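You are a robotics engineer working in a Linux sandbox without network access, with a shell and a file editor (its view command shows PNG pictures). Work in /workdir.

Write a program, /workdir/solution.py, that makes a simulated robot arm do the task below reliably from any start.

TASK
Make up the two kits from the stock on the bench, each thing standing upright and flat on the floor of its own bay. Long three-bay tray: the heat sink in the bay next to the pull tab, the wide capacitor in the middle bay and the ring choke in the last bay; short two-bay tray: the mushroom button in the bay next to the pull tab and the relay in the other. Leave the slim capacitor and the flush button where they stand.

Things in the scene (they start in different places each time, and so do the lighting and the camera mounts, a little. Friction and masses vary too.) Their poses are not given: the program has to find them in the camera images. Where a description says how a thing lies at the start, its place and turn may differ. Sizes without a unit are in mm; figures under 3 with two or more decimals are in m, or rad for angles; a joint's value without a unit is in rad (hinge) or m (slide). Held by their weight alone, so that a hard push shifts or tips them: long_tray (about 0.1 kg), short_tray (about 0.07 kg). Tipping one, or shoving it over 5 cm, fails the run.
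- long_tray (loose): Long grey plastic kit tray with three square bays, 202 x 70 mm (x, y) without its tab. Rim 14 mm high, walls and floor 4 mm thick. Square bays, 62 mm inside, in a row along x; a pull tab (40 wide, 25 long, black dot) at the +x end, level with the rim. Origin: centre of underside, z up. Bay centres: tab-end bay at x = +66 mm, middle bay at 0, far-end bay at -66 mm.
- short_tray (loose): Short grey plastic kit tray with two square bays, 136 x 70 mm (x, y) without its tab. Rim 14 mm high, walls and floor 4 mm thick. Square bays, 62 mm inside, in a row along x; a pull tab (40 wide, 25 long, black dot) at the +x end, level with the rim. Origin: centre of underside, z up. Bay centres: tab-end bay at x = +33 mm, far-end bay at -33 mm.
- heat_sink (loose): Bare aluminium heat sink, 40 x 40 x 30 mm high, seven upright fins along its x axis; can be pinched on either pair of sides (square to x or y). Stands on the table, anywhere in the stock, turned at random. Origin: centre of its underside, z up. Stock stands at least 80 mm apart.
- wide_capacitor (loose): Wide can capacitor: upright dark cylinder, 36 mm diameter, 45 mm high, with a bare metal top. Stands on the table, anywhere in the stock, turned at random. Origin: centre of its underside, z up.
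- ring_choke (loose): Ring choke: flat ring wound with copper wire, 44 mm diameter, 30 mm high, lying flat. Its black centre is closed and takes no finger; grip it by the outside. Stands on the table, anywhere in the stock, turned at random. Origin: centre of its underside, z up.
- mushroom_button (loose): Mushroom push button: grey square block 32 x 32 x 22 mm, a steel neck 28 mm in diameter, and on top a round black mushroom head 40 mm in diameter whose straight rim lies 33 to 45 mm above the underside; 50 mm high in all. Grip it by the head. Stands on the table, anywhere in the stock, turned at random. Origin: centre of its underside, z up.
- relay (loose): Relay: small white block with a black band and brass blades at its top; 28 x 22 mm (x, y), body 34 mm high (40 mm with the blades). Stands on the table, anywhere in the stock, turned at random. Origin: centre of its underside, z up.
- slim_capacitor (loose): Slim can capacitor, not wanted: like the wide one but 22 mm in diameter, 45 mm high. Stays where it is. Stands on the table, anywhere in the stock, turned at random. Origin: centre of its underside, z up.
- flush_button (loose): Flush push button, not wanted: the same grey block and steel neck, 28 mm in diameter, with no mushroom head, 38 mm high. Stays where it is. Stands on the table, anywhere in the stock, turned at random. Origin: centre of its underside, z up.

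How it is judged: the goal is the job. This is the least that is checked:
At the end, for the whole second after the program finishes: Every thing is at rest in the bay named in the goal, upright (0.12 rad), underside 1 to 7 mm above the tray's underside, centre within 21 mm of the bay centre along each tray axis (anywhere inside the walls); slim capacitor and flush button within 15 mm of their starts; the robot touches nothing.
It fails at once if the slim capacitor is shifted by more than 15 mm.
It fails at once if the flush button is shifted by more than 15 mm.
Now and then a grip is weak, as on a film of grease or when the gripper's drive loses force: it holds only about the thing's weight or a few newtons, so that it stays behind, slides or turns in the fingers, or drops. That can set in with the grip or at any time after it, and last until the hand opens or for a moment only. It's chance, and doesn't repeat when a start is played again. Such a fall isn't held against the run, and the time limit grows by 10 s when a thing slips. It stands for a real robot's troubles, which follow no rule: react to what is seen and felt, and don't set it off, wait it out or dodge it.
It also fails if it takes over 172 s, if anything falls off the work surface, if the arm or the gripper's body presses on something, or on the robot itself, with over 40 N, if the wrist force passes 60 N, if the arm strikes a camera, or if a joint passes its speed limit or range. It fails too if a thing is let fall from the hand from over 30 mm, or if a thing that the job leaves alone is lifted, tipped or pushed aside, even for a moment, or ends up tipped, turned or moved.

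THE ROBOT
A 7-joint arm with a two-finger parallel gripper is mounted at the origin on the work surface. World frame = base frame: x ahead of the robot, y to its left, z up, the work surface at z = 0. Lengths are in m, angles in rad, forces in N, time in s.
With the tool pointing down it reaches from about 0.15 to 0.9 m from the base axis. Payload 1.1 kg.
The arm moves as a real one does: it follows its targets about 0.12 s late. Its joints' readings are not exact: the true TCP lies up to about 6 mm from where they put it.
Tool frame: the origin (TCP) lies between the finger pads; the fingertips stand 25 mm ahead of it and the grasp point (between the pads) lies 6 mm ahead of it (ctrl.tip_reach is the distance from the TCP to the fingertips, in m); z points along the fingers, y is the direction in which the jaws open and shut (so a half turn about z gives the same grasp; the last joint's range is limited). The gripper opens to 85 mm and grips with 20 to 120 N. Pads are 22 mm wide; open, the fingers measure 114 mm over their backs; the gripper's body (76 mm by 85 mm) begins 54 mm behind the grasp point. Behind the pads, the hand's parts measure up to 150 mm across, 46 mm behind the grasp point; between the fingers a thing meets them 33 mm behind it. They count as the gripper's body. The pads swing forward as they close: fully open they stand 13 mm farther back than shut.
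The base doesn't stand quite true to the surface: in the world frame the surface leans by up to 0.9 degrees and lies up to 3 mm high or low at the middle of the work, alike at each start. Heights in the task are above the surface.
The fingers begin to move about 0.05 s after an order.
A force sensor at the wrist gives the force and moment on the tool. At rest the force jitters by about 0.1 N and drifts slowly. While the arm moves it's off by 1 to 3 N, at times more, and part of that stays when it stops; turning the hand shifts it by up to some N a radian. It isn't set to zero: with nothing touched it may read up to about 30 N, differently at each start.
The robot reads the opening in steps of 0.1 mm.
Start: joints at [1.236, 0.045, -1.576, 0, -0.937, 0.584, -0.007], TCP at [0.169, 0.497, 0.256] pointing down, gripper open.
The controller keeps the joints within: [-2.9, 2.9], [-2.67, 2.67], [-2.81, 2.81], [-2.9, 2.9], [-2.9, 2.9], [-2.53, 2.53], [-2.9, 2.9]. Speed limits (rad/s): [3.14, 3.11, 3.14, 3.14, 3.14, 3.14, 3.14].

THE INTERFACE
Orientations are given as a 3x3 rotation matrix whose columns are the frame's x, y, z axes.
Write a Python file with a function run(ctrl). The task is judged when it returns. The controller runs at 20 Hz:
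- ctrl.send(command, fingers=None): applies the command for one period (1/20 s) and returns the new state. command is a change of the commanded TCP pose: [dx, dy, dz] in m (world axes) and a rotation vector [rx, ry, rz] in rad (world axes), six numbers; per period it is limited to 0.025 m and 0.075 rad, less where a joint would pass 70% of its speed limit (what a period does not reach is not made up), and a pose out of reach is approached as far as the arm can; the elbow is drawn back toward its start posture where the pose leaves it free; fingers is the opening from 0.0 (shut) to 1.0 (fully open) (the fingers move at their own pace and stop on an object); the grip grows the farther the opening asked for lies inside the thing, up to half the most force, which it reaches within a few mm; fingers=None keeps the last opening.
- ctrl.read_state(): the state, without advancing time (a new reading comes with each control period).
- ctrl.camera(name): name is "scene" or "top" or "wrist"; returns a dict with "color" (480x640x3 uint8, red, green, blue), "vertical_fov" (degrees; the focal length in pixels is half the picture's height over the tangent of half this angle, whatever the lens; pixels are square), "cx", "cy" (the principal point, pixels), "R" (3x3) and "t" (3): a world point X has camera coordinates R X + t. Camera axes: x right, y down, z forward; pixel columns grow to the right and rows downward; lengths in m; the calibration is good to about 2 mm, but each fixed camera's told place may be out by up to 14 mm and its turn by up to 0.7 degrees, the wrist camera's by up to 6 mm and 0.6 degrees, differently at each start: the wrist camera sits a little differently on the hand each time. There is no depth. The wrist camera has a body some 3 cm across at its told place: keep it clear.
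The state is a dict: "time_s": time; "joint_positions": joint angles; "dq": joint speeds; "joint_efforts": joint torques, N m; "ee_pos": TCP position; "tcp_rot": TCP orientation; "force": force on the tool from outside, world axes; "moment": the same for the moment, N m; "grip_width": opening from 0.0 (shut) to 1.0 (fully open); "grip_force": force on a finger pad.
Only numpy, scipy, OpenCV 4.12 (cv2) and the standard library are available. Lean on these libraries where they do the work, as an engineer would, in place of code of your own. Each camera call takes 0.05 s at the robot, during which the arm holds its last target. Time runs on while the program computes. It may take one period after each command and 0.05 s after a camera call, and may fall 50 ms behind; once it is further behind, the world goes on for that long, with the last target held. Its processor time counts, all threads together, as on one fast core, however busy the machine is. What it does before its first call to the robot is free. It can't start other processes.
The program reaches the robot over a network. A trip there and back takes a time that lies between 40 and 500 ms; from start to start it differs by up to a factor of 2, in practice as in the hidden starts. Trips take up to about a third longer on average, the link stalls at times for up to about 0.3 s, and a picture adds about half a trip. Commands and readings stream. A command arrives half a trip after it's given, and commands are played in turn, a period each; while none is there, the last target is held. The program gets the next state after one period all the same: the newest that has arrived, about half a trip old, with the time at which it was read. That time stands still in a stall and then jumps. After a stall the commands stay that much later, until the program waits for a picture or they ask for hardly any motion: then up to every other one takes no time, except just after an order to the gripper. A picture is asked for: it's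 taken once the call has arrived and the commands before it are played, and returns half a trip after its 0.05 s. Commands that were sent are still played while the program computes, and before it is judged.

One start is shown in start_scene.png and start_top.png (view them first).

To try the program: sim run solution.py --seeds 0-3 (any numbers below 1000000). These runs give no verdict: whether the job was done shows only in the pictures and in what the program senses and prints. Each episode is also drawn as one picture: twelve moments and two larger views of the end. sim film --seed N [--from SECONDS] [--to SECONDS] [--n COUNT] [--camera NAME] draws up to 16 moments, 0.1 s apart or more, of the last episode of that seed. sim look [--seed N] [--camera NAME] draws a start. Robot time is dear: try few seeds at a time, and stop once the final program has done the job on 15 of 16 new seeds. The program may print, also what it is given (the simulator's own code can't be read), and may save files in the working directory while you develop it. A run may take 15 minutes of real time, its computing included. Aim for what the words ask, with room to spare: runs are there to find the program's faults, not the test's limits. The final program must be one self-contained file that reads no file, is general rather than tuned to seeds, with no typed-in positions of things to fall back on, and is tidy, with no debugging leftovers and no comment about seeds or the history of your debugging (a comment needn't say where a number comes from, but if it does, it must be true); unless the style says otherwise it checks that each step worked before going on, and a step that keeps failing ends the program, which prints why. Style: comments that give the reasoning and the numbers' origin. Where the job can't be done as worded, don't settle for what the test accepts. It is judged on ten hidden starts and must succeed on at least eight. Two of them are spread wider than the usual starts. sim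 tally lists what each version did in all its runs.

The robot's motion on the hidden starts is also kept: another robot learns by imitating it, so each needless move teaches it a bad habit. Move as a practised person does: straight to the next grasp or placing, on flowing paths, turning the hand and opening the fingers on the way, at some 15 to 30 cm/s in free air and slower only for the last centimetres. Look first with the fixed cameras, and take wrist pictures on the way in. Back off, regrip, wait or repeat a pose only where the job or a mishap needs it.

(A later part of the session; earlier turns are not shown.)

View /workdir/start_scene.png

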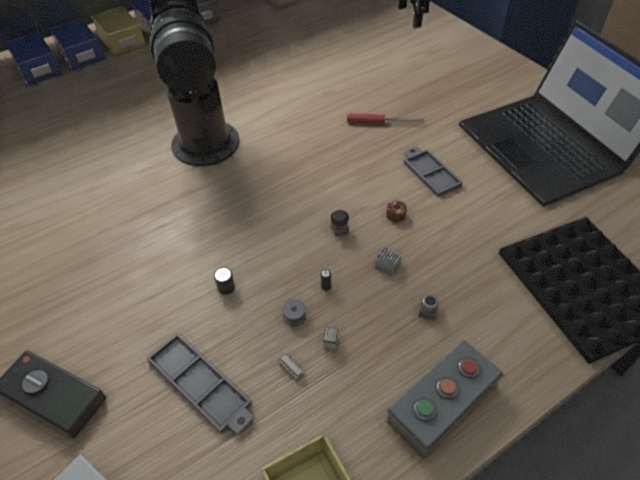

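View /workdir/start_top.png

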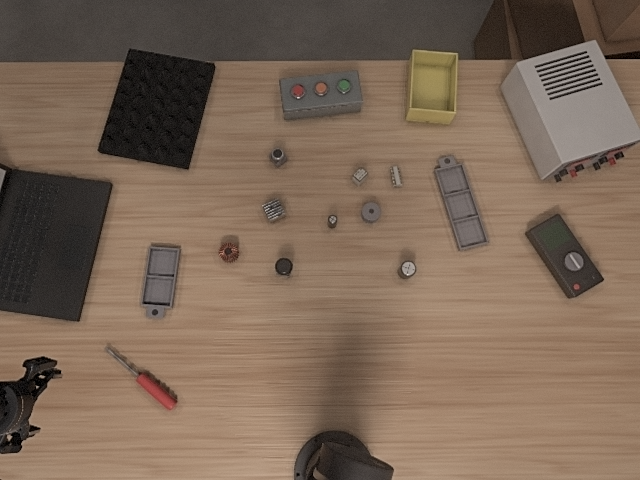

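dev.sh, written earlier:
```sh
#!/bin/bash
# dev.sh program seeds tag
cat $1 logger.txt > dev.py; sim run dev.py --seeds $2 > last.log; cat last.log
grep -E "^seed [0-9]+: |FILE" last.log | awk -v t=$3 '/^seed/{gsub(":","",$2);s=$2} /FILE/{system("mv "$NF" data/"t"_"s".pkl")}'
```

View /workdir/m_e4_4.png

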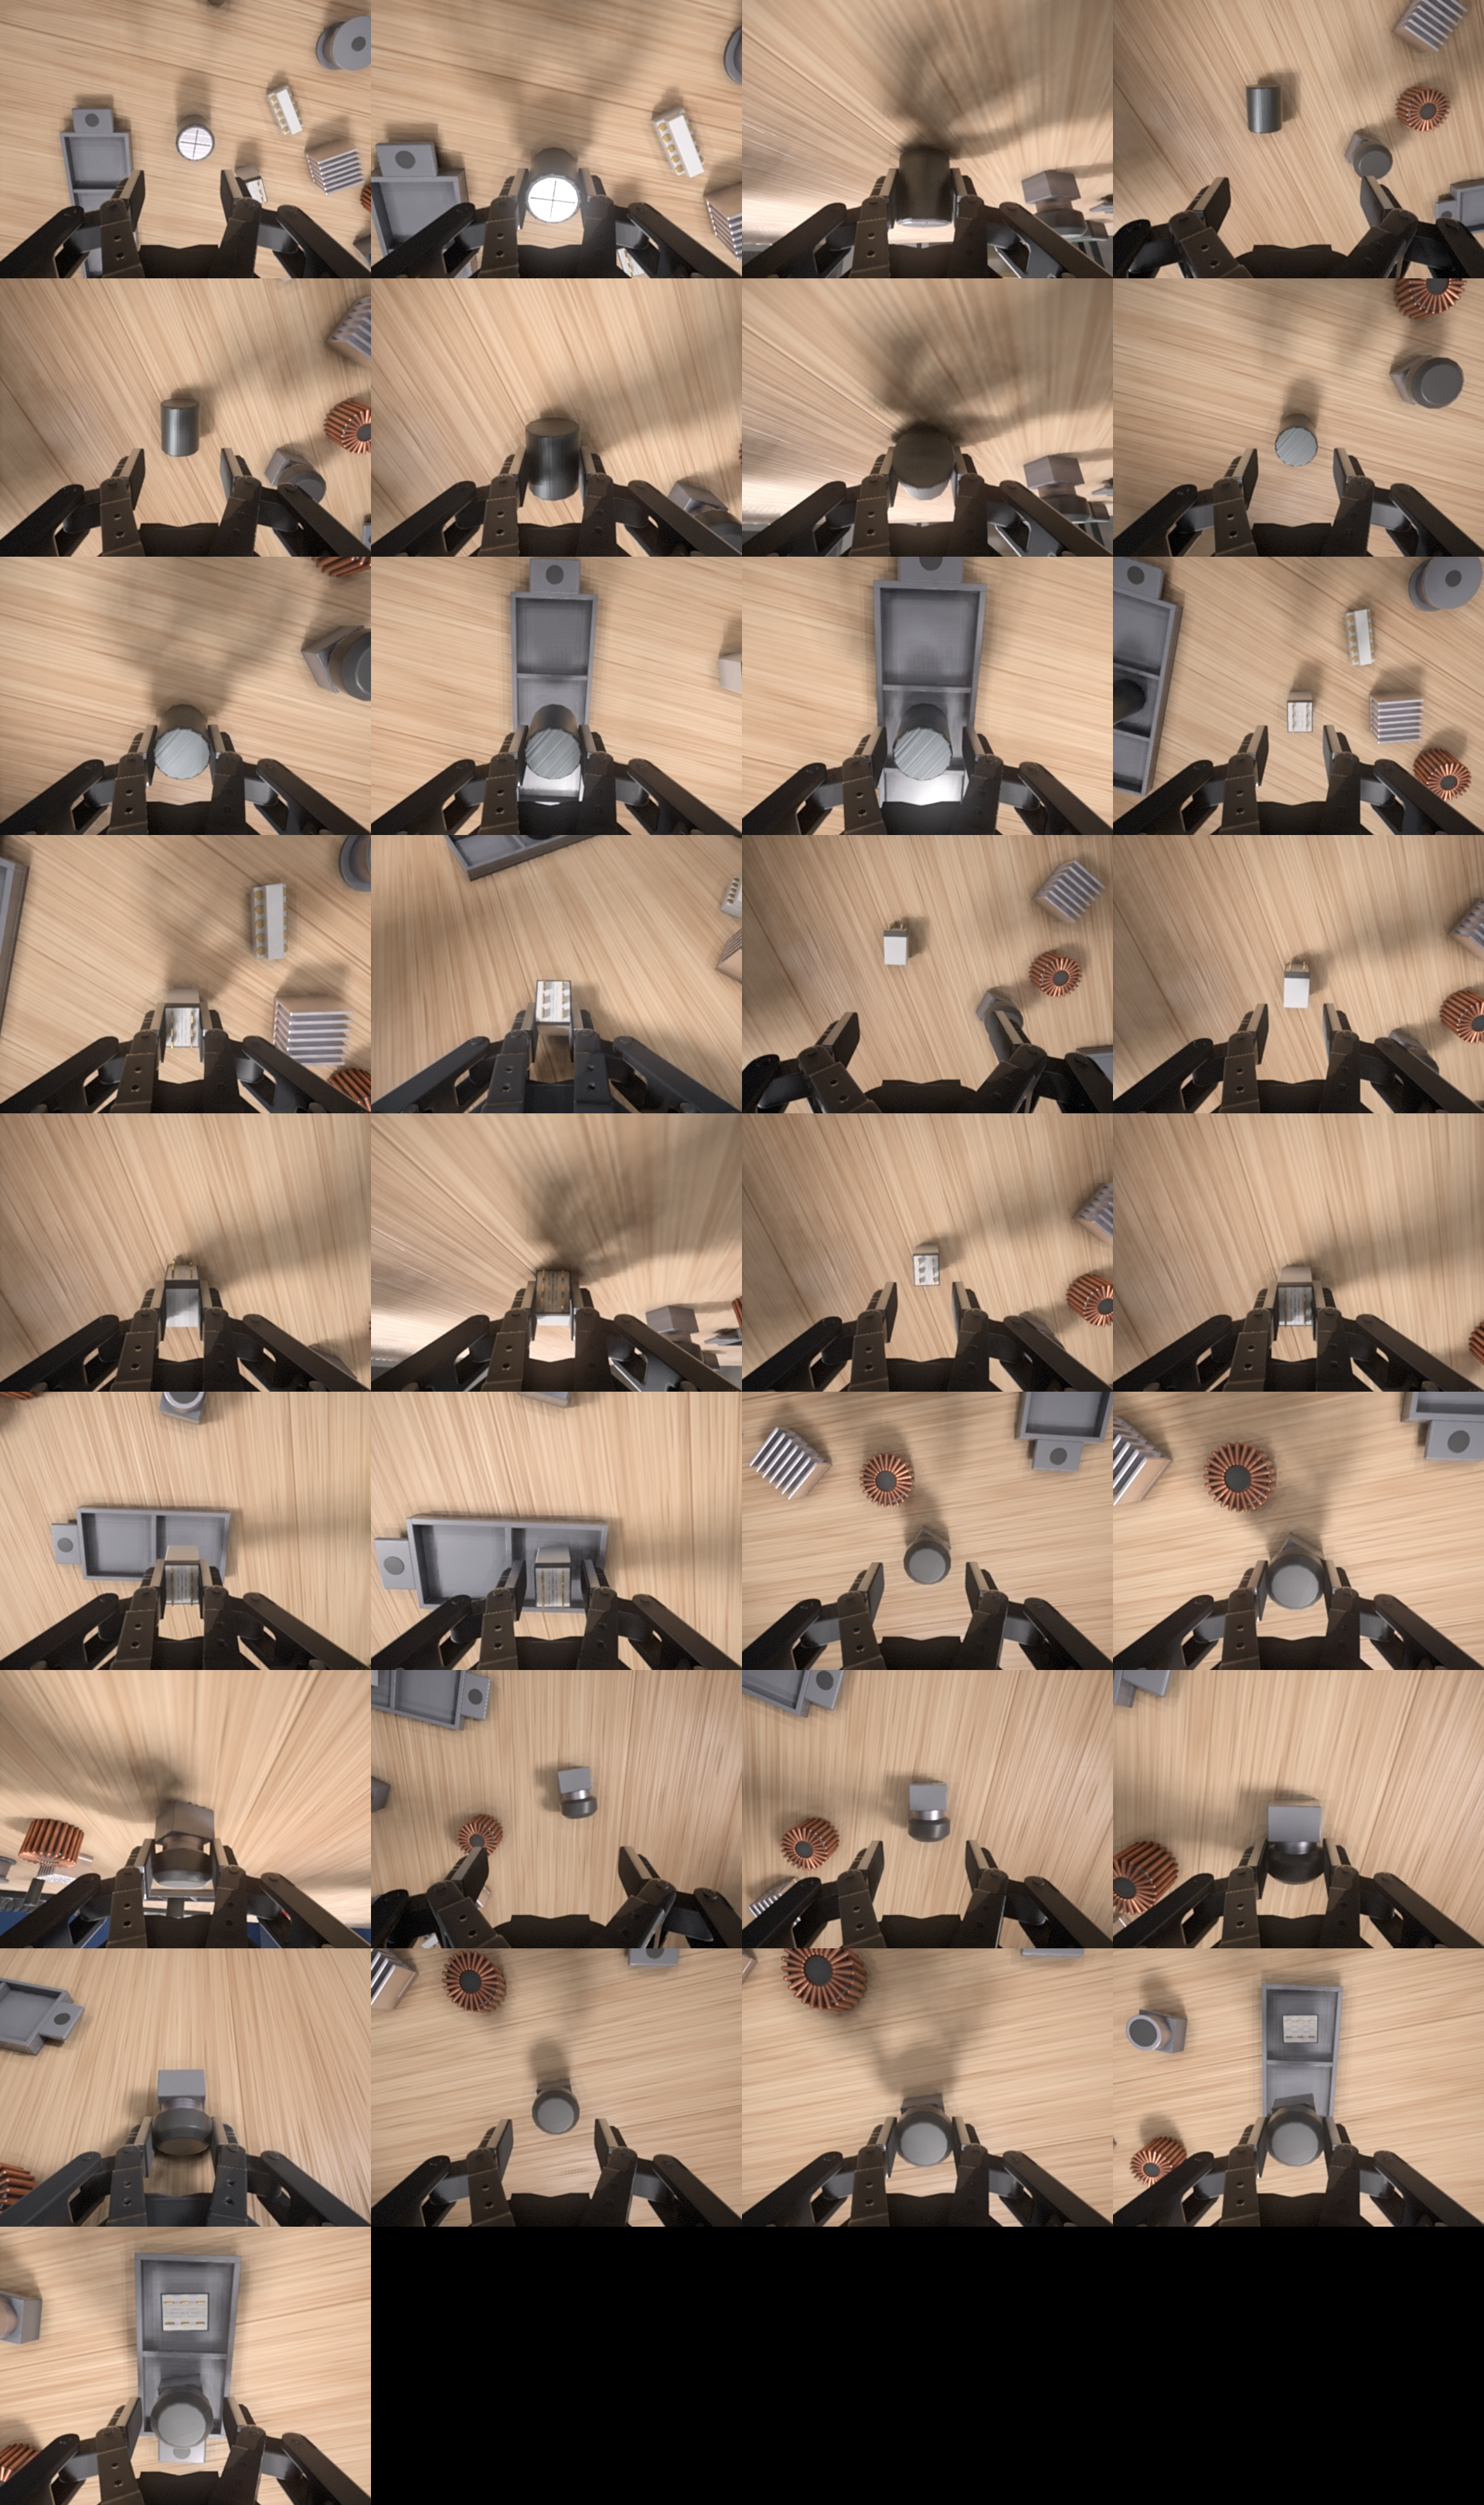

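```bash
cd /workdir; python3 - <<'E'
from common import *
ev=pickle.load(open('data/e4_4.pkl','rb'));S=[e[-1] for e in ev if e[0]!='cam'];f0=S[0]['force']
last=-9
for i,s in enumerate(S):
    n=np.linalg.norm(s['force']-f0)
    if n>30 and s['time_s']-last>1: last=s['time_s'];print(round(last,1),max(np.linalg.norm(x['force']-f0) for x in S[i:i+15]).round(1),s['ee_pos'])
E
python3 trace.py e4_4 33.3 34.7 1
cat > t10.py <<'E'
from t9 import *
def patch(view,c,a,b,half):
    u,v=np.mgrid[-half[0]:half[0]:.0005,-half[1]:half[1]:.0005][...,None]
    return sample(np.log(view.rgb.mean(2,dtype='f')+6),view.project(c+u*a+v*b))
def marks(p):
    p=blur(p,.8);bh=cv2.morphologyEx(p,cv2.MORPH_BLACKHAT,disc(9));return np.percentile(bh,95)
ims=[]
def add(t,p):
    im=cv2.cvtColor(cv2.resize(np.exp(p).clip(0,255).astype('u1'),(150,150)),8);cv2.putText(im,f'{t} {marks(p):.2f}',(0,12),0,.45,(0,255,0));ims.append(im)
def topface(v,k,t,xy=None,reach=.02):
    c=v.tcp[:2] if xy is None else xy
    m=refine(v,k.outline,search(v,k.outline,np.r_[c,bench(c)+k.face],reach,k.yaws),False,1e-4)
    R=turn(m.yaw);add(t,patch(v,m.centre,R[:,0],R[:,1],np.array(k.size)*.32));return m
import re
for s in range(2,8):
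    V=load(f'a_{s}')
    for v in V:
        if v.tcp[2]>.084 and v.tcp[2]<.125:
            for n in('wide capacitor','relay','heat sink'):
                k=KINDS[n];c=v.tcp[:2];m=search(v,k.outline,np.r_[c,bench(c)+k.face],.012,k.yaws)
                if m.score>.68: topface(v,k,n[:3])
V=load('e4_4')
topface(V[7],KINDS['wide capacitor'],'inv');topface(V[4],KINDS['wide capacitor'],'ly');topface(V[3],KINDS['wide capacitor'],'ly',reach=.06);topface(V[15],KINDS['relay'],'lyr');topface(V[14],KINDS['relay'],'lyr',reach=.06);topface(V[15],LYING['relay'][1],'lyr2')
def end(v,k,t,xy):
    a=v.tool[:,0]*[1,1,0];a/=np.linalg.norm(a);add(t,patch(v,np.r_[xy,bench(xy)+k.height/2]+a*k.size[0]/2,np.array([0,0,1]),v.tool[:,1],np.array([k.height,k.size[1]])*.32))
k=LYING['wide capacitor'][0]
end(V[5],k,'bot',V[5].tcp[:2]);end(V[6],k,'bot45',V[6].tcp[:2]-.007*V[6].tool[:2,0]*1.41)
V=load('e3_3');m=search(V[9],k.outline,np.r_[V[9].tcp[:2],.02],.03,k.yaws);end(V[9],k,'top',m.centre[:2])
k=LYING['heat sink'][0];m=search(V[3],k.outline,np.r_[V[3].tcp[:2],.038],.03,k.yaws);end(V[3],k,'sinkbase',m.centre[:2])
grid(ims,10)
E
python3 t10.py
```

View /workdir/m.png

```text
20.7 56.6 [ 0.358 -0.036  0.034]
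52.3 58.2 [ 0.359 -0.018  0.036]
84.7 40.0 [ 0.394 -0.144  0.032]
33.30 [413.9 203.6  47.1] [413.7 203.8  51.7] [-8.1  0.3 -2.9] w 34.2 F 59.7 
33.35 [413.9 203.6  46.6] [413.7 203.8  51.2] [-8.1  0.4 -3. ] w 34.2 F 59.7 
33.40 [413.9 203.6  46.1] [413.7 203.8  50.7] [-8.2  0.4 -3.4] w 34.2 F 59.7 
33.45 [413.9 203.6  45.6] [413.6 203.7  50.1] [-8.2  0.3 -3. ] w 34.2 F 59.7 
33.50 [413.9 203.6  45.1] [413.6 203.7  49.6] [-8.5  0.5 -3.3] w 34.2 F 59.7 
33.55 [413.9 203.6  44.6] [413.6 203.7  49. ] [-8.2  0.6 -3.2] w 34.2 F 59.7 
33.60 [413.9 203.6  44.1] [413.5 203.7  48.5] [-8.4  0.4 -3.2] w 34.2 F 59.7 
33.65 [413.9 203.6  43.6] [413.5 203.7  48. ] [-8.2  0.4 -3.1] w 34.2 F 59.7 
33.70 [413.9 203.6  43.1] [413.5 203.7  47.4] [-8.1  0.2 -2.9] w 34.2 F 59.7 
33.75 [413.9 203.6  42.6] [413.5 203.7  46.9] [-8.2  0.4 -3. ] w 34.2 F 59.7 
33.80 [413.9 203.6  42.1] [413.5 203.6  46.4] [-8.2  0.4 -3. ] w 34.2 F 59.7 
33.85 [413.9 203.6  41.6] [413.5 203.7  45.9] [-8.   0.5 -3.2] w 34.2 F 59.7 
33.90 [413.9 203.6  41.1] [413.5 203.6  45.4] [-8.   0.4 -3.1] w 34.2 F 59.7 
33.95 [413.9 203.6  40.6] [413.5 203.6  44.9] [-8.2  0.2 -3.1] w 34.2 F 59.7 
34.00 [413.9 203.6  40.1] [413.5 203.7  44.6] [-10.   -0.    6.4] w 34.2 F 60.7 
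34.05 [413.9 203.6  40.1] [413.6 203.7  44.5] [-10.6  -0.2  10.4] w 34.2 F 61.1 
34.10 [413.9 203.6  40.1] [414.  203.9  44.5] [-10.5  -0.8  11.8] w 34.2 F 61.3 52.0
34.15 [413.9 203.6  40.1] [414.3 204.   44.5] [-11.2  -1.1  16.8] w 34.2 F 61.8 52.0
34.20 [413.9 203.6  40.1] [414.6 204.2  44.4] [-11.8  -1.4  21.3] w 34.2 F 62.3 52.0
34.25 [413.9 203.6  40.1] [414.9 204.3  44.4] [-12.4  -1.5  25.3] w 34.2 F 62.7 52.0
CAM wrist
34.68 [413.9 203.6  40.1] [413.6 203.7  40.5] [-8.1  0.4 -2.4] w 52.0 F 0.0
```

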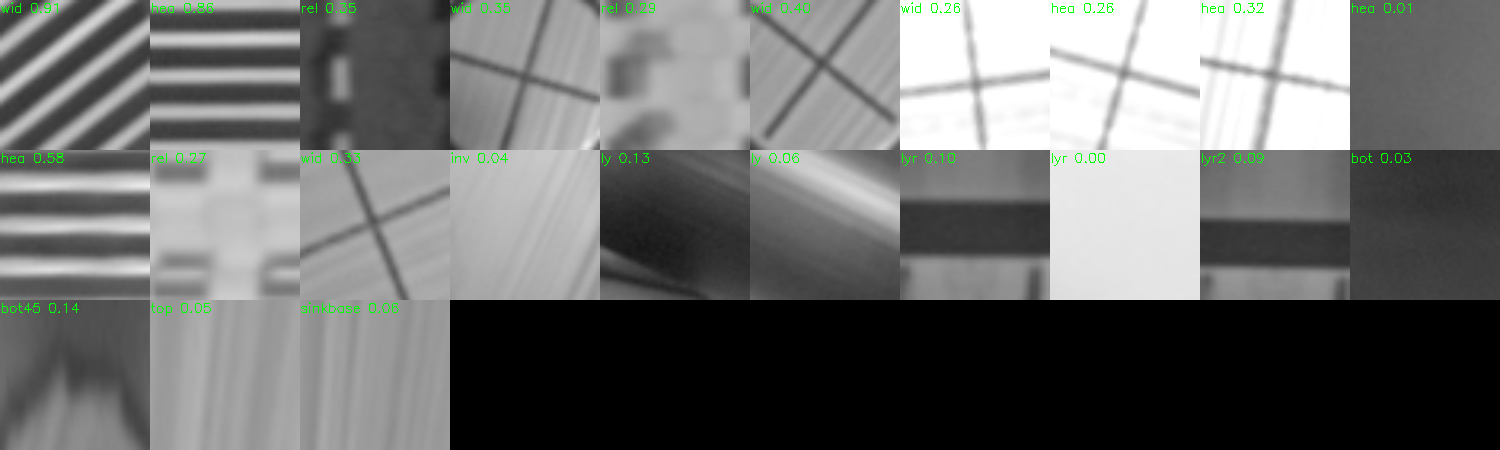

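```bash
cd /workdir; python3 - <<'E'
def sub(fn,*pairs):
    s=open(fn).read()
    for a,b in pairs:
        assert a in s,(fn,a)
        s=s.replace(a,b)
    open(fn,'w').write(s)
sub('src/b_things.py',
("""    foot: float = 0.0  # only if it lies on its side: from its origin to its underside
""","""    marked: bool = None  # whether the face shows thin dark lines: fins, blades, a scored cross
    foot: float = 0.0  # only if it has fallen over: from its origin to the side to be stood on
"""),
("np.pi / 2, grip=0.013),","np.pi / 2, grip=0.013, marked=True),"),
("0.045, grip=0.018),","0.045, grip=0.018, marked=True),"),
("np.pi, grip=0.014),","np.pi, grip=0.014, marked=True),"),
("""# The ways a fallen thing can lie, its own axis along x.  The mushroom button's
# origin is put in its head, where it is gripped, with the block behind.
LYING""","""# The ways a fallen thing can rest: on its side with its own axis along x or,
# as the second entries for the heat sink and the capacitor, upside down.  The
# mushroom button's origin is put in its head, where it is gripped.
FALLEN"""),
("grip=0.016, foot=0.015)],","grip=0.016, foot=0.015),\n                  Kind((0.040, 0.040), 0.030, 0.030, np.pi / 2, grip=0.013, foot=0.020, marked=False)],"),
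("grip=0.011, foot=0.0225)],","grip=0.011, foot=0.0225),\n                       Kind((0.036, 0.036), 0.045, 0.045, grip=0.018, foot=0.018, marked=False)],"),
("grip=0.011, foot=0.017)","grip=0.011, foot=0.017, marked=False)"),
("grip=0.012, foot=0.017)","grip=0.012, foot=0.017, marked=False)"),
)
sub('src/c_view.py',
("""        self.clear = np.ones""","""        self.brightness = log[..., 1] - typical[1]  # against the bench as a whole
        self.clear = np.ones"""),
('''    def slide(self''','''    def patch(self, centre, a, b):
        """Log brightness, in 0.5 mm cells, over the rectangle centre +- a +- b."""
        u, v = (np.linspace(-1, 1, int(np.linalg.norm(half) / 0.00025)) for half in (a, b))
        return sample(self.brightness, self.project(centre + u[:, None, None] * a + v[:, None] * b))

    def slide(self'''),
('''def peak_offsets''','''def is_marked(patch):
    """Whether a face shows thin dark lines; the stock's tops measure over 0.25, plain faces under 0.14."""
    return bool(np.percentile(cv2.morphologyEx(blur(patch, 0.8), cv2.MORPH_BLACKHAT, disc(9)), 95) > 0.17)


def peak_offsets'''))
s=open('src/f_task.py').read()
i=s.index("    kind = thing.kind\n    length, width = kind.size");j=s.index("    # The mushroom button's outline has told")
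s=s[:i]+'''    kind = thing.kind
    centre = np.r_[thing.xy, bench(thing.xy) + thing.base + kind.height / 2]
    ahead, across = (view.tool[:, :2] * kind.size / 2).T
    up = np.array([0, 0, kind.height / 2])
    end = view.patch(centre + ahead, 0.6 * up, 0.6 * across)
    print('   end', np.median(end).round(2), is_marked(end)) #DBG
    if thing.name == "wide capacitor":  # The metal top mirrors the bench; the underside is dark.
        return 1 if np.median(end) > -0.55 else -1
    if thing.name == "heat sink":  # Fins, or the plain base.
        return 1 if is_marked(end) else -1
    if thing.name == "relay":  # The black band is the darkest stripe across its upper side.
        stripes = np.median(view.patch(centre + up, ahead, 0.5 * across), axis=1)
        return 1 if stripes.argmin() > len(stripes) / 2 else -1
'''+s[j:]
open('src/f_task.py','w').write(s)
sub('src/f_task.py',
("LYING[","FALLEN["),
("""            found.append((match.score * min(match.visible / 0.7, 1), match, kind, base))
""","""            score = match.score * min(match.visible / 0.7, 1)
            if thing.disturbed and kind.marked is not None:  # Outlines alone confuse a top with other faces.
                axes = turn(match.yaw)[:, :2] * kind.size * 0.35
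                score -= 0.25 * (is_marked(view.patch(match.centre, *axes.T)) != kind.marked)
            found.append((score, match, kind, base))
"""),
("""        offset = np.abs(tray.local(thing.xy) - tray.local(bay)).max()
        return not thing.kind.foot and offset < BAY_SIZE / 2 - thing.kind.radius - 0.005
""","""        edge = thing.xy + placed(thing.kind.outline, thing.yaw)[0]
        return not thing.kind.foot and np.abs(tray.local(edge) - tray.local(bay)).max() < BAY_SIZE / 2 - 0.005
"""),
("""        self.width = 0.0  # of the thing last gripped
""","""        self.width = 0.0  # of the thing last gripped
        self.eased = 0.0  # the opening that holds it lightly
"""),
("""                    return view
""","""                    self.eased = arm.opening
                    return view
"""),
("def carry(self, corners, gentle):","def carry(self, corners, gentle, opening=None):"),
("arm.move(corners, None, gentle, lambda","arm.move(corners, opening, gentle, lambda"),
('''        """Lower by up to depth until the thing rests.  At 10 mm/s the link's delay adds only a few mm."""''','''        """Lower by up to depth until the thing rests.

        The arm presses up to 13 N harder for each mm it goes on, and stopping
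        takes about 0.4 s, so the pace is 6 mm/s and the grip is eased.
        """'''),
("arm.step(arm.pose - [0, 0, 0.01 * PERIOD, 0, 0])","arm.step(arm.pose - [0, 0, 0.006 * PERIOD, 0, 0], self.eased)"),
("""        if moved or thing.disturbed:
""","""        # With the grip eased, a thing that lands early slides in the fingers and spares the wrist.
        if moved or thing.disturbed:
"""),
("doubt, 0, 0]], (False, True)):","doubt, 0, 0]], (False, True), self.eased):"),
("0.001, 0, 0]], (False, True))","0.001, 0, 0]], (False, True), self.eased)"),
("/ 1500 + 0.008,","/ 1500 + 0.006,"),
("self.feel_down(doubt + 0.01)","self.feel_down(doubt + 0.012)"),
('''set it down and check that it stays."""''','''set it down; returns whether it plainly stays there."""'''),
("""        if moved or fit < 0.35 or abs(shift) > 6 or released.tcp[2] > floor[2] + 0.005:
            raise Mishap("it may not be standing flat in its bay", bay)
""","""        # A thing that stands flat stays just as it was held when the fingers leave it.
        thing.disturbed = moved or fit < 0.35 or abs(shift) > 8 or released.tcp[2] > floor[2] + 0.005
        return not thing.disturbed
"""),
("""        self.place(thing, gripped, place_yaw)
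        return True
""","""        return self.place(thing, gripped, place_yaw)
"""),
("it lies on its side, standing it up","it has fallen over, turning it up"),
("""                    self.recover(thing, mishap.xy)
""","""                    self.recover(thing, mishap.xy)
                    # It may have fallen on things already placed, which are then looked at again.
                    for other in [o for o in done if distance_to_leg(o.xy, mishap.xy, thing.xy) < 0.055]:
                        other.disturbed = True
                        done.remove(other)
                        to_do.append(other)
"""),
("xy, yaw, 0.005)\n        self.feel_down(0.015)","xy, yaw, 0.005)\n        self.feel_down(0.014)"),
("leaning(standing + 0.007, -1)","leaning(standing + 0.006, -1)"),
)
E
python3 build.py
(cat solution.py lay.txt exp4.txt; echo 'SG=-1;NAMES=["wide capacitor","relay","heat sink"]') > exp4.py; ./dev.sh exp4.py 6 e4; python3 show.py e4_6; python3 weak.py e4 | tail -1
```

View /workdir/m_e4_6.png

```text
seed 6: ran (108.59 s, 0.38 s of it while the program computed)
  peaks (forces smoothed over 0.04 s; joint_speed as a share of its limit): {'wrist_N': 33.04, 'joint_speed': 0.6}
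  printed:
       4.9 find wide capacitor [-3.9  2.4] [0.84] -0.0 0.0
       6.5 grip 34.3 60.3
       10.5 grip 34.1 61.3
    laid wide capacitor [ 0.31362753 -0.21456414] 1.2999999999999998 -1 [-0.0005 -0.0008  0.0009] [ 0.13  0.18 -2.25 -0.77 -0.86  0.36 -0.7 ]
       16.5 find wide capacitor [-27.4  17.6] [0.35, 0.61, 0.6] 1.32 0.0
       17.9 find wide capacitor [-4.7 -0.9] [0.26, 0.62, 0.51] 1.35 0.0
       19.4 grip 35.5 6.4
    wide capacitor: the grip is weak (6 N), gripping afresh
       20.4 grip 33.7 61.2
    wide capacitor: it has fallen over, turning it up
       end -0.08 True
       25.0 grip 34.3 61.0
       30.6 find wide capacitor [1.1 0.4] [0.83, 0.6, 0.58] 0.0 0.0
       32.1 grip 34.3 59.6
       shift 0 0.93 F 59.7
       34.3 tray [-0.7 -0.5 -0.6] -0.009 0.66
       37.1 released shift -5 0.79 dz -2.5
       40.2 find relay [ 9.3 -3.9] [0.88] 1.77 0.0
       41.7 grip 26.5 63.4
       46.2 grip 26.2 60.4
    laid relay [0.36302787 0.11229768] 1.55 1 [0.0011 0.001  0.0031] [-0.46  0.17 -2.22  0.74 -0.87  0.38 -2.43]
       52.0 find relay [-29.5  21.3] [0.68, 0.91, 0.41] 1.53 0.0
       53.3 find relay [-0.3 -0.6] [0.68, 0.92, 0.66] 1.54 0.0
       54.8 grip 26.2 60.8
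    relay: it has fallen over, turning it up
       end -0.16 False
       59.4 grip 26.4 61.7
       64.6 find relay [-1. -9.] [0.81, 0.47, 0.36] -0.02 0.0
       66.1 grip 27.3 25.0
    relay: the grip is weak (25 N), gripping afresh
       67.1 grip 26.7 62.1
       shift 0 0.83 F 59.3
       69.3 tray [ 6.2 -4.4 -0.1] -0.004 0.7
       72.2 released shift -4 0.62 dz -2.8
       74.8 find heat sink [ 5.4 -3.4] [0.89] 0.03 0.0
       76.3 grip 38.4 65.8
       80.3 grip 38.8 64.4
    laid heat sink [0.60119854 0.2194546 ] -0.8999999999999999 -1 [0.0006 0.0011 0.0042] [-0.    0.85 -1.18  0.59 -0.83  0.82  0.78]
       85.8 find heat sink [-32.7  23.5] [0.43, 0.73, 0.68] 2.24 0.0
       86.9 find heat sink [ 0.5 -0.5] [0.67, 0.79, 0.42] 2.25 0.0
       88.3 grip 38.8 64.0
    heat sink: it has fallen over, turning it up
       end -0.6 True
       93.0 grip 38.8 64.1
       98.4 find heat sink [ 1.5 -2.1] [0.84, 0.75, 0.59] 0.64 0.0
       99.9 grip 38.4 65.2
       shift 0 0.74 F 62.8
       103.4 tray [ 1.3  0.3 -0.9] -0.007 0.7
       106.3 released shift -3 0.71 dz -2.5
    FILE data/run_1799223501349062.pkl
seed 6 drawn, picture: /workdir/pics/film_31_6.png
1 run
data/e4_6.pkl []
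```

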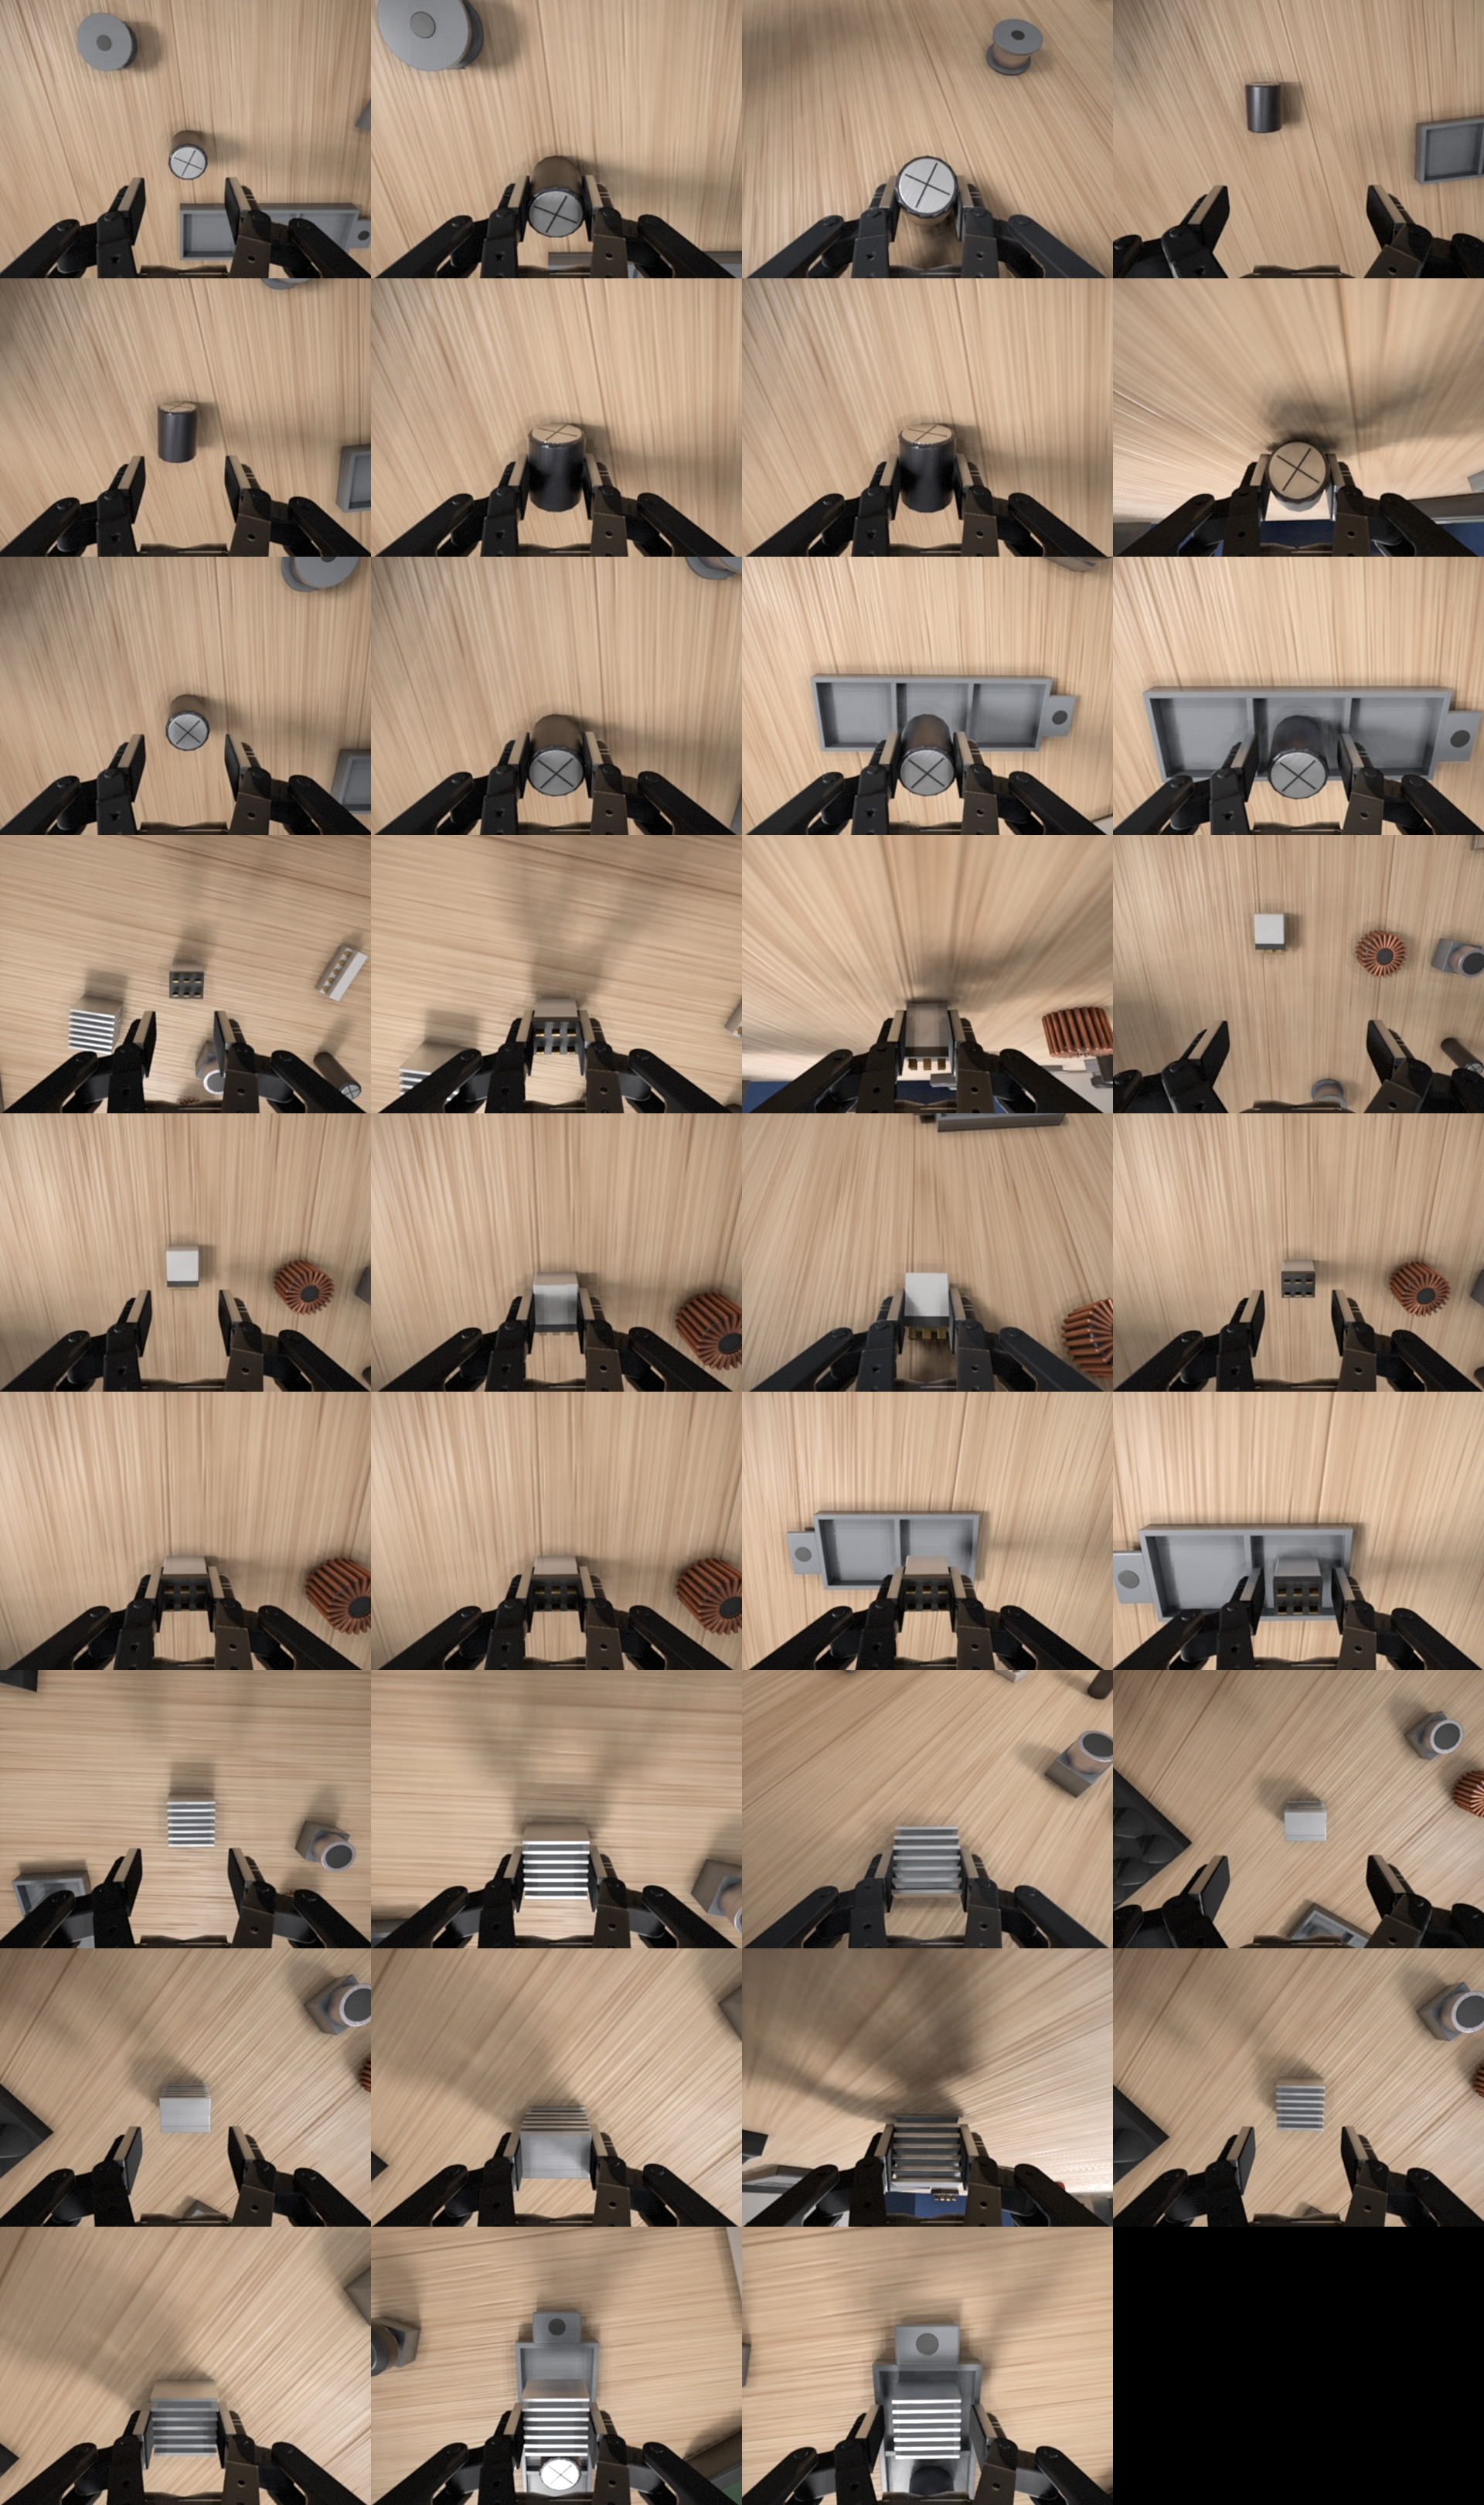

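```bash
cd /workdir; python3 trace.py e4_6 34.3 37.1 4; cat > t11.py <<'E'
from common import *; import solution as S; from solution import *
import t9; t9.Arm=Arm
import io,contextlib
def load(n):
    ev=pickle.load(open(f'data/{n}.pkl','rb'));c=t9.Fake(ev);j=Job(c);V=[]
    try:
        while 1: V.append(j.arm.look())
    except IndexError: pass
    j.survey_error=np.zeros(2)
    return j,V
def test(j,v,name,xy,reach,others=()):
    th=Thing(name,KINDS[name],xy,0,disturbed=True);keep=j.things;j.things={name:th,**{o.name:o for o in others}}
    cl=v.clear.copy();j.find(th,v,xy,reach);j.things=keep;v.clear=cl;return th
if __name__=='__main__':
  for n,L_ in dict(e3_3=[(3,'heat sink'),(9,'wide capacitor'),(16,'ring choke')],e4_4=[(3,'wide capacitor'),(4,'wide capacitor'),(7,'wide capacitor'),(14,'relay'),(15,'relay'),(25,'mushroom button')],e4_6=[(3,'wide capacitor'),(4,'wide capacitor'),(8,'wide capacitor'),(15,'relay'),(19,'relay'),(27,'heat sink'),(28,'heat sink'),(31,'heat sink')]).items():
    j,V=load(n)
    for i,nm in L_: print(n,i,end='');test(j,V[i],nm,V[i].tcp[:2],.05)
  print('in trays')
  O={2:'mushroom button,heat sink,relay,wide capacitor,ring choke',3:'heat sink,mushroom button,relay,wide capacitor,ring choke',5:'wide capacitor,relay,mushroom button,ring choke,heat sink',6:'ring choke,wide capacitor,mushroom button,relay,heat sink',7:'ring choke,heat sink,mushroom button,relay,wide capacitor'}
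  for s,o in O.items():
    j,V=load(f'a_{s}');o=o.split(',')
    for i,nm in enumerate(o):
        th=j.things[nm];tray,bay=j.goal(th);v=V[4*i+2]
        tray.xy=tray.xy+v.tcp[:2]-bay
        with contextlib.redirect_stdout(io.StringIO()): j.measure_tray(tray,v,th,V[4*i+1].tcp[2]+.004)
        th.xy=j.goal(th)[1];th.base=FLOOR
        for p in o[:i]:
            xy=j.goal(j.things[p])[1]
            if KITS[p][0]==KITS[nm][0] and (xy-v.tcp[:2])@v.tool[:2,0]>0 and v.project(np.r_[xy,.04])[1]>50: print(s,'tray',end='');test(j,v,p,xy,.04)
        print(s,'bench',end='');test(j,V[4*i],nm,V[4*i].tcp[:2],.03)
E
python3 t11.py
```

```text
34.30 [ 559.  -325.9   79.9] [ 558.7 -325.3   81.8] [-3.9  9.5  0.2] w 34.2 F 59.7 
34.50 [ 558.5 -326.3   68.5] [ 558.8 -325.3   81.2] [-3.9  9.4  0.4] w 34.2 F 59.7 34.3
34.70 [ 558.3 -326.4   53.7] [ 559.1 -325.5   80.6] [-3.8  9.7  0.7] w 34.4 F 49.0 
34.90 [ 558.3 -326.4   47.6] [ 561.4 -326.9   71.5] [-3.2  9.5  1. ] w 34.5 F 47.9 34.3
35.10 [ 558.3 -326.4   46.4] [ 559.  -325.4   54.2] [-3.7  9.6  0.6] w 34.5 F 47.9 34.3
35.30 [ 558.3 -326.4   45.2] [ 558.8 -325.3   48.3] [-3.9  9.7  0.4] w 34.5 F 47.9 34.3
35.50 [ 558.3 -326.4   44. ] [ 559.1 -325.7   47.6] [-3.9  9.6  0.5] w 34.5 F 47.9 34.3
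35.70 [ 558.3 -326.4   42.8] [ 558.6 -326.    46.1] [-3.9  9.4  0.4] w 34.5 F 47.9 34.3
35.90 [ 558.3 -326.4   41.6] [ 558.5 -326.1   44.7] [-3.9  9.6  0.6] w 34.5 F 47.9 34.3
36.10 [ 558.3 -326.4   40.4] [ 558.5 -326.1   43.5] [-4.1  9.6  0.6] w 34.5 F 47.9 34.3
36.30 [ 558.3 -326.4   39.2] [ 558.5 -326.1   42.3] [-4.1  9.4  0.5] w 34.5 F 47.9 34.3
36.50 [ 558.3 -326.4   38.6] [ 558.5 -326.1   41.8] [-5.2 10.4  7.7] w 34.5 F 48.7 52.0
CAM wrist
e3_3 3   54.4 find heat sink [ 0.1 -2.9] [0.58, 0.77, 0.33] 1.83 0.0
e3_3 9   54.4 find wide capacitor [-3.2  5.2] [0.27, 0.64, 0.52] 1.77 0.0
e3_3 16   54.4 find ring choke [-0.3  3.8] [0.83, 0.72] 0.0 0.0
e4_4 3   97.7 find wide capacitor [-15.8  41.5] [0.36, 0.7, 0.61] 1.15 0.0
e4_4 4   97.7 find wide capacitor [-1.5  0.5] [0.32, 0.65, 0.57] 1.15 0.0
e4_4 7   97.7 find wide capacitor [-2.2 -0.7] [0.63, 0.56, 0.88] 0.0 0.0
e4_4 14   97.7 find relay [-19.2  41.9] [0.6, 0.44, 0.87] 1.2 0.0
e4_4 15   97.7 find relay [-0.3  2.2] [0.62, 0.35, 0.62] 1.2 0.0
e4_4 25   97.7 find mushroom button [-23.  -10.8] [0.46, 0.66] 1.73 0.0
e4_6 3   106.3 find wide capacitor [-20.4  42.7] [0.35, 0.67, 0.6] 1.28 0.0
e4_6 4   106.3 find wide capacitor [-5.7  1.3] [0.26, 0.62, 0.51] 1.36 0.0
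e4_6 8   106.3 find wide capacitor [ 0.1 -0.2] [0.92, 0.62, 0.67] 0.0 0.0
e4_6 15   106.3 find relay [-25.4  45.2] [0.68, 0.23, 0.22] 3.11 0.0
e4_6 19   106.3 find relay [-0.5 -9.7] [0.81, 0.47, 0.37] 3.12 0.0
e4_6 27   106.3 find heat sink [-10.   2.] [0.43, 0.73, 0.68] 2.24 0.0
e4_6 28   106.3 find heat sink [-0.  -0.5] [0.42, 0.79, 0.67] 2.25 0.0
e4_6 31   106.3 find heat sink [ 1.3 -3.4] [0.84, 0.76, 0.59] 0.64 0.0
in trays
2 bench   43.3 find mushroom button [-10.5  -4.6] [0.76, 0.39] 0.0 0.0
2 bench   43.3 find heat sink [4.6 0.3] [0.86, 0.67, 0.61] 0.6 0.0
2 bench   43.3 find relay [ 7.  -6.6] [0.86, 0.53, 0.41] 1.84 0.0
2 tray   43.3 find heat sink [  7.4 -16.3] [0.35, 0.49, 0.1] 1.42 0.004
2 bench   43.3 find wide capacitor [3.8 3. ] [0.93, 0.6, 0.68] 0.0 0.0
2 tray   43.3 find wide capacitor [  5.9 -11.4] [0.49, 0.54, 0.24] 2.99 0.004
2 bench   43.3 find ring choke [ 8.6 -9. ] [0.74, 0.79] 1.69 0.0
3 bench   36.3 find heat sink [3.9 2.2] [0.73, 0.72, 0.48] 1.32 0.0
3 bench   36.3 find mushroom button [-1.2 -2.1] [0.86, 0.49] -0.0 0.0
3 bench   36.3 find relay [-3.3  3.3] [0.96, 0.62, 0.45] 1.85 0.0
3 tray   36.3 find heat sink [ -9.9 -13.5] [0.54, 0.54, 0.29] 0.18 0.004
3 bench   36.3 find wide capacitor [1.5 0.5] [0.91, 0.67, 0.66] 0.0 0.0
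3 tray   36.3 find wide capacitor [19.9 -7.7] [0.6, 0.57, 0.35] 0.0 0.004
3 bench   36.3 find ring choke [ 4.9 -1.2] [0.76, 0.75] -0.0 0.0
5 bench   40.9 find wide capacitor [ 2.8 -5.4] [0.83, 0.63, 0.58] 0.0 0.0
5 bench   40.9 find relay [0.  2.6] [0.98, 0.38, 0.56] 1.64 0.0
5 tray   40.9 find relay [-13.3 -17.2] [0.28, 0.53, 0.58] 1.73 0.004
5 bench   40.9 find mushroom button [ 1.4 -5.8] [0.84, 0.4] 0.0 0.0
5 tray   40.9 find wide capacitor [-8.5  7.2] [0.54, 0.58, 0.29] 1.42 0.004
5 bench   40.9 find ring choke [ 5.5 -1.8] [0.76, 0.74] 0.0 0.0
5 bench   40.9 find heat sink [7.7 3.9] [0.85, 0.78, 0.6] 0.43 0.0
6 bench   40.2 find ring choke [9.1 0.8] [0.67, 0.71] 1.18 0.0
6 bench   40.2 find wide capacitor [-1.5  3.5] [0.89, 0.59, 0.64] 0.0 0.0
6 bench   40.2 find mushroom button [7.3 1.8] [0.85, 0.47] 0.0 0.0
6 bench   40.2 find relay [10.8 -4. ] [0.88, 0.45, 0.4] 1.77 0.0
6 bench   40.2 find heat sink [ 6.1 -4.2] [0.89, 0.76, 0.64] 0.03 0.0
7 bench   36.5 find ring choke [ 3.1 -3.8] [0.71, 0.61] -0.0 0.0
7 bench   36.5 find heat sink [2.4 1.6] [0.86, 0.77, 0.61] -0.04 0.0
7 bench   36.5 find mushroom button [-2.3  3.5] [0.85, 0.43] -0.0 0.0
7 bench   36.5 find relay [-0.8 -5. ] [0.97, 0.64, 0.48] 2.09 0.0
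7 tray   36.5 find heat sink [-17.2 -12.9] [0.32, 0.34, 0.07] 0.18 0.004
7 bench   36.5 find wide capacitor [-8.  -5.5] [0.94, 0.59, 0.69] 0.0 0.0
```

```bash
cd /workdir; cat > sub.py <<'E'
def sub(fn,*pairs):
    s=open(fn).read()
    for a,b in pairs:
        assert a in s,(fn,a)
        s=s.replace(a,b)
    open(fn,'w').write(s)
E
python3 - <<'E'
from sub import sub
sub('src/b_things.py',
('''    "ring choke": Kind((0.044, 0.044), 0.030, 0.020, grip=0.013, copper=True),''','''    # The choke's outside is ragged, so it is found by its black centre, where the copper ends inward.
    "ring choke": Kind((0.044, 0.044), 0.030, 0.029, grip=0.013, copper=True,
                       outline=circle(0.0085) * [1, 1, -1, -1, 1]),'''),
("""    outline: np.ndarray = None
""","""    handicap: float = 0.0  # taken off its score, for an unlikely way of resting
    outline: np.ndarray = None
"""))
s=open('src/b_things.py').read()
i=s.index('FALLEN = {');j=s.index('#LOOKS')
s=s[:i]+'''FALLEN = {
    "heat sink": [
        Kind((0.030, 0.040), 0.040, 0.040, np.pi, grip=0.016, foot=0.015, handicap=0.06),
        Kind((0.040, 0.040), 0.030, 0.030, np.pi / 2, grip=0.013, foot=0.020, marked=False, handicap=0.12)],
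    "wide capacitor": [
        Kind((0.045, 0.036), 0.036, 0.024, np.pi, grip=0.011, foot=0.0225),
        Kind((0.036, 0.036), 0.045, 0.045, grip=0.018, foot=0.018, marked=False, handicap=0.12)],
    "ring choke": [
        Kind((0.030, 0.044), 0.044, 0.028, np.pi, grip=0.013, foot=0.015, copper=True, handicap=0.06)],
    "mushroom button": [
        Kind((0.050, 0.040), 0.040, 0.028, 2 * np.pi, grip=0.011, foot=0.037,
             outline=np.vstack([rectangle(0.016, 0.039, x=0.004), rectangle(0.022, 0.033, x=-0.026)]))],
    "relay": [
        Kind((0.034, 0.028), 0.022, 0.022, np.pi, grip=0.011, foot=0.017, marked=False, handicap=0.06),
        Kind((0.034, 0.022), 0.028, 0.028, np.pi, grip=0.012, foot=0.017, marked=False, handicap=0.06)],
}

'''+s[j:]
open('src/b_things.py','w').write(s)
sub('src/f_task.py',
("min(match.visible / 0.7, 1)","min(match.visible / 0.7, 1) - kind.handicap"),
("""        edge = thing.xy + placed(thing.kind.outline, thing.yaw)[0]
        return not thing.kind.foot and""","""        kind = thing.kind
        edge = thing.xy + placed(kind.outline if kind.period else circle(kind.radius), thing.yaw)[0]
        return not kind.foot and"""),
("""    end = view.patch(centre + ahead, 0.6 * up, 0.6 * across)
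    print('   end', np.median(end).round(2), is_marked(end)) #DBG
    if thing.name == "wide capacitor":  # The metal top mirrors the bench; the underside is dark.
        return 1 if np.median(end) > -0.55 else -1
    if thing.name == "heat sink":  # Fins, or the plain base.
        return 1 if is_marked(end) else -1
""","""    if thing.name in ("wide capacitor", "heat sink"):  # Their undersides are plain.
        return 1 if is_marked(view.patch(centre + ahead, 0.6 * up, 0.6 * across)) else -1
"""),
("self.eased = arm.opening\n","self.eased = arm.opening + 0.0007  # about 20 N: the pads give 1 mm for 30 to 45 N\n"),
("""        # With the grip eased, a thing that lands early slides in the fingers and spares the wrist.
        if moved or thing.disturbed:
""","""        if moved or thing.disturbed:
"""),
("""            if self.carry([above, floor + [0, 0, doubt, 0, 0]], (False, True), self.eased):""","""            if self.carry([above, floor + [0, 0, doubt, 0, 0]], (False, True)):"""),
("""            self.carry([above, floor - [0, 0, 0.001, 0, 0]], (False, True), self.eased)
""","""            if not self.carry([above, floor - [0, 0, 0.001, 0, 0]], (False, True)):
                moved = True
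                self.feel_down(arm.pose[2] - floor[2] + 0.003)
"""),
('''    def carry(self, corners, gentle, opening=None):
        """Move with the thing; returns False if it was stopped by something beneath it."""
        arm, force = self.arm, self.arm.state["force"][2]
        arrived = arm.move(corners, opening, gentle, lambda: self.empty() or arm.state["force"][2] > force + 15)
''','''    def carry(self, corners, gentle):
        """Move with the thing; returns False if it was stopped by something beneath it."""
        arm, force = self.arm, self.arm.state["force"][2]
        arrived = arm.move(corners, None, gentle, lambda: self.empty() or arm.state["force"][2] > force + 15)
'''),
)
sub('src/c_view.py',("""        self.brightness = log[..., 1] - typical[1]  # against the bench as a whole
""","""        self.brightness = log[..., 1].copy()
"""))
sub('t11.py',("with contextlib.redirect_stdout(io.StringIO()): j.measure_tray(tray,v,th,V[4*i+1].tcp[2]+.004)","cl=v.clear.copy()\n        with contextlib.redirect_stdout(io.StringIO()): j.measure_tray(tray,v,th,V[4*i+1].tcp[2]+.004)\n        v.clear=cl;v.block(v.tcp-[0,0,V[4*i+1].tcp[2]+.004],th.kind)"),("(14,'relay'),(15,'relay'),","(14,'relay'),"),("(15,'relay'),(19","(16,'relay'),(19"))
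E
python3 build.py; python3 t11.py | grep -E "choke|tray|^e"
```

```text
e3_3 3   54.4 find heat sink [ 0.1 -2.9] [0.58, 0.71, 0.21] 1.83 0.0
e3_3 9   54.4 find wide capacitor [-3.2  5.2] [0.27, 0.64, 0.4] 1.77 0.0
e3_3 16   54.4 find ring choke [-5.   0.9] [0.71, 0.66] -0.0 0.0
e4_4 3   97.7 find wide capacitor [-15.8  41.5] [0.36, 0.7, 0.49] 1.15 0.0
e4_4 4   97.7 find wide capacitor [-1.5  0.5] [0.32, 0.65, 0.45] 1.15 0.0
e4_4 7   97.7 find wide capacitor [-2.2 -0.7] [0.63, 0.56, 0.76] 0.0 0.0
e4_4 14   97.7 find relay [-19.2  41.9] [0.6, 0.38, 0.81] 1.2 0.0
e4_4 25   97.7 find mushroom button [-23.  -10.8] [0.46, 0.66] 1.73 0.0
e4_6 3   106.3 find wide capacitor [-20.4  42.7] [0.35, 0.67, 0.48] 1.28 0.0
e4_6 4   106.3 find wide capacitor [-5.7  1.3] [0.26, 0.62, 0.39] 1.36 0.0
e4_6 8   106.3 find wide capacitor [ 0.1 -0.2] [0.92, 0.62, 0.55] 0.0 0.0
e4_6 16   106.3 find relay [-2.3  1.8] [0.68, 0.86, 0.6] 1.54 0.0
e4_6 19   106.3 find relay [-0.5 -9.7] [0.81, 0.41, 0.31] 3.12 0.0
e4_6 27   106.3 find heat sink [-10.   2.] [0.43, 0.67, 0.56] 2.24 0.0
e4_6 28   106.3 find heat sink [-0.  -0.5] [0.42, 0.73, 0.55] 2.25 0.0
e4_6 31   106.3 find heat sink [ 1.3 -3.4] [0.84, 0.7, 0.47] 0.64 0.0
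in trays
2 tray   43.3 find heat sink [0.8 0.5] [0.73, 0.68, 0.36] 1.42 0.004
2 tray   43.3 find wide capacitor [-0.1 -3.3] [0.66, 0.61, 0.29] 0.0 0.004
2 bench   43.3 find ring choke [ 3.5 -3.7] [0.94, 0.73] -0.0 0.0
3 tray   36.3 find heat sink [  5.7 -11. ] [0.65, 0.64, 0.28] 0.18 0.004
3 tray   36.3 find wide capacitor [ 1.5 -2.1] [0.66, 0.59, 0.29] 0.0 0.004
3 bench   36.3 find ring choke [ 2.8 -0.6] [0.92, 0.69] 0.0 0.0
5 tray   40.9 find relay [0.3 0.6] [0.74, 0.29, 0.37] 1.74 0.004
5 tray   40.9 find wide capacitor [-3.8  1.2] [0.71, 0.64, 0.34] -0.0 0.004
5 bench   40.9 find ring choke [ 6.5 -2.5] [0.93, 0.68] -0.0 0.0
6 bench   40.2 find ring choke [ 4.5 -3.2] [0.92, 0.65] -0.0 0.0
7 bench   36.5 find ring choke [ 5.  -3.8] [0.89, 0.55] -0.0 0.0
7 tray   36.5 find heat sink [0.3 0.3] [0.67, 0.65, 0.3] 0.18 0.004
```

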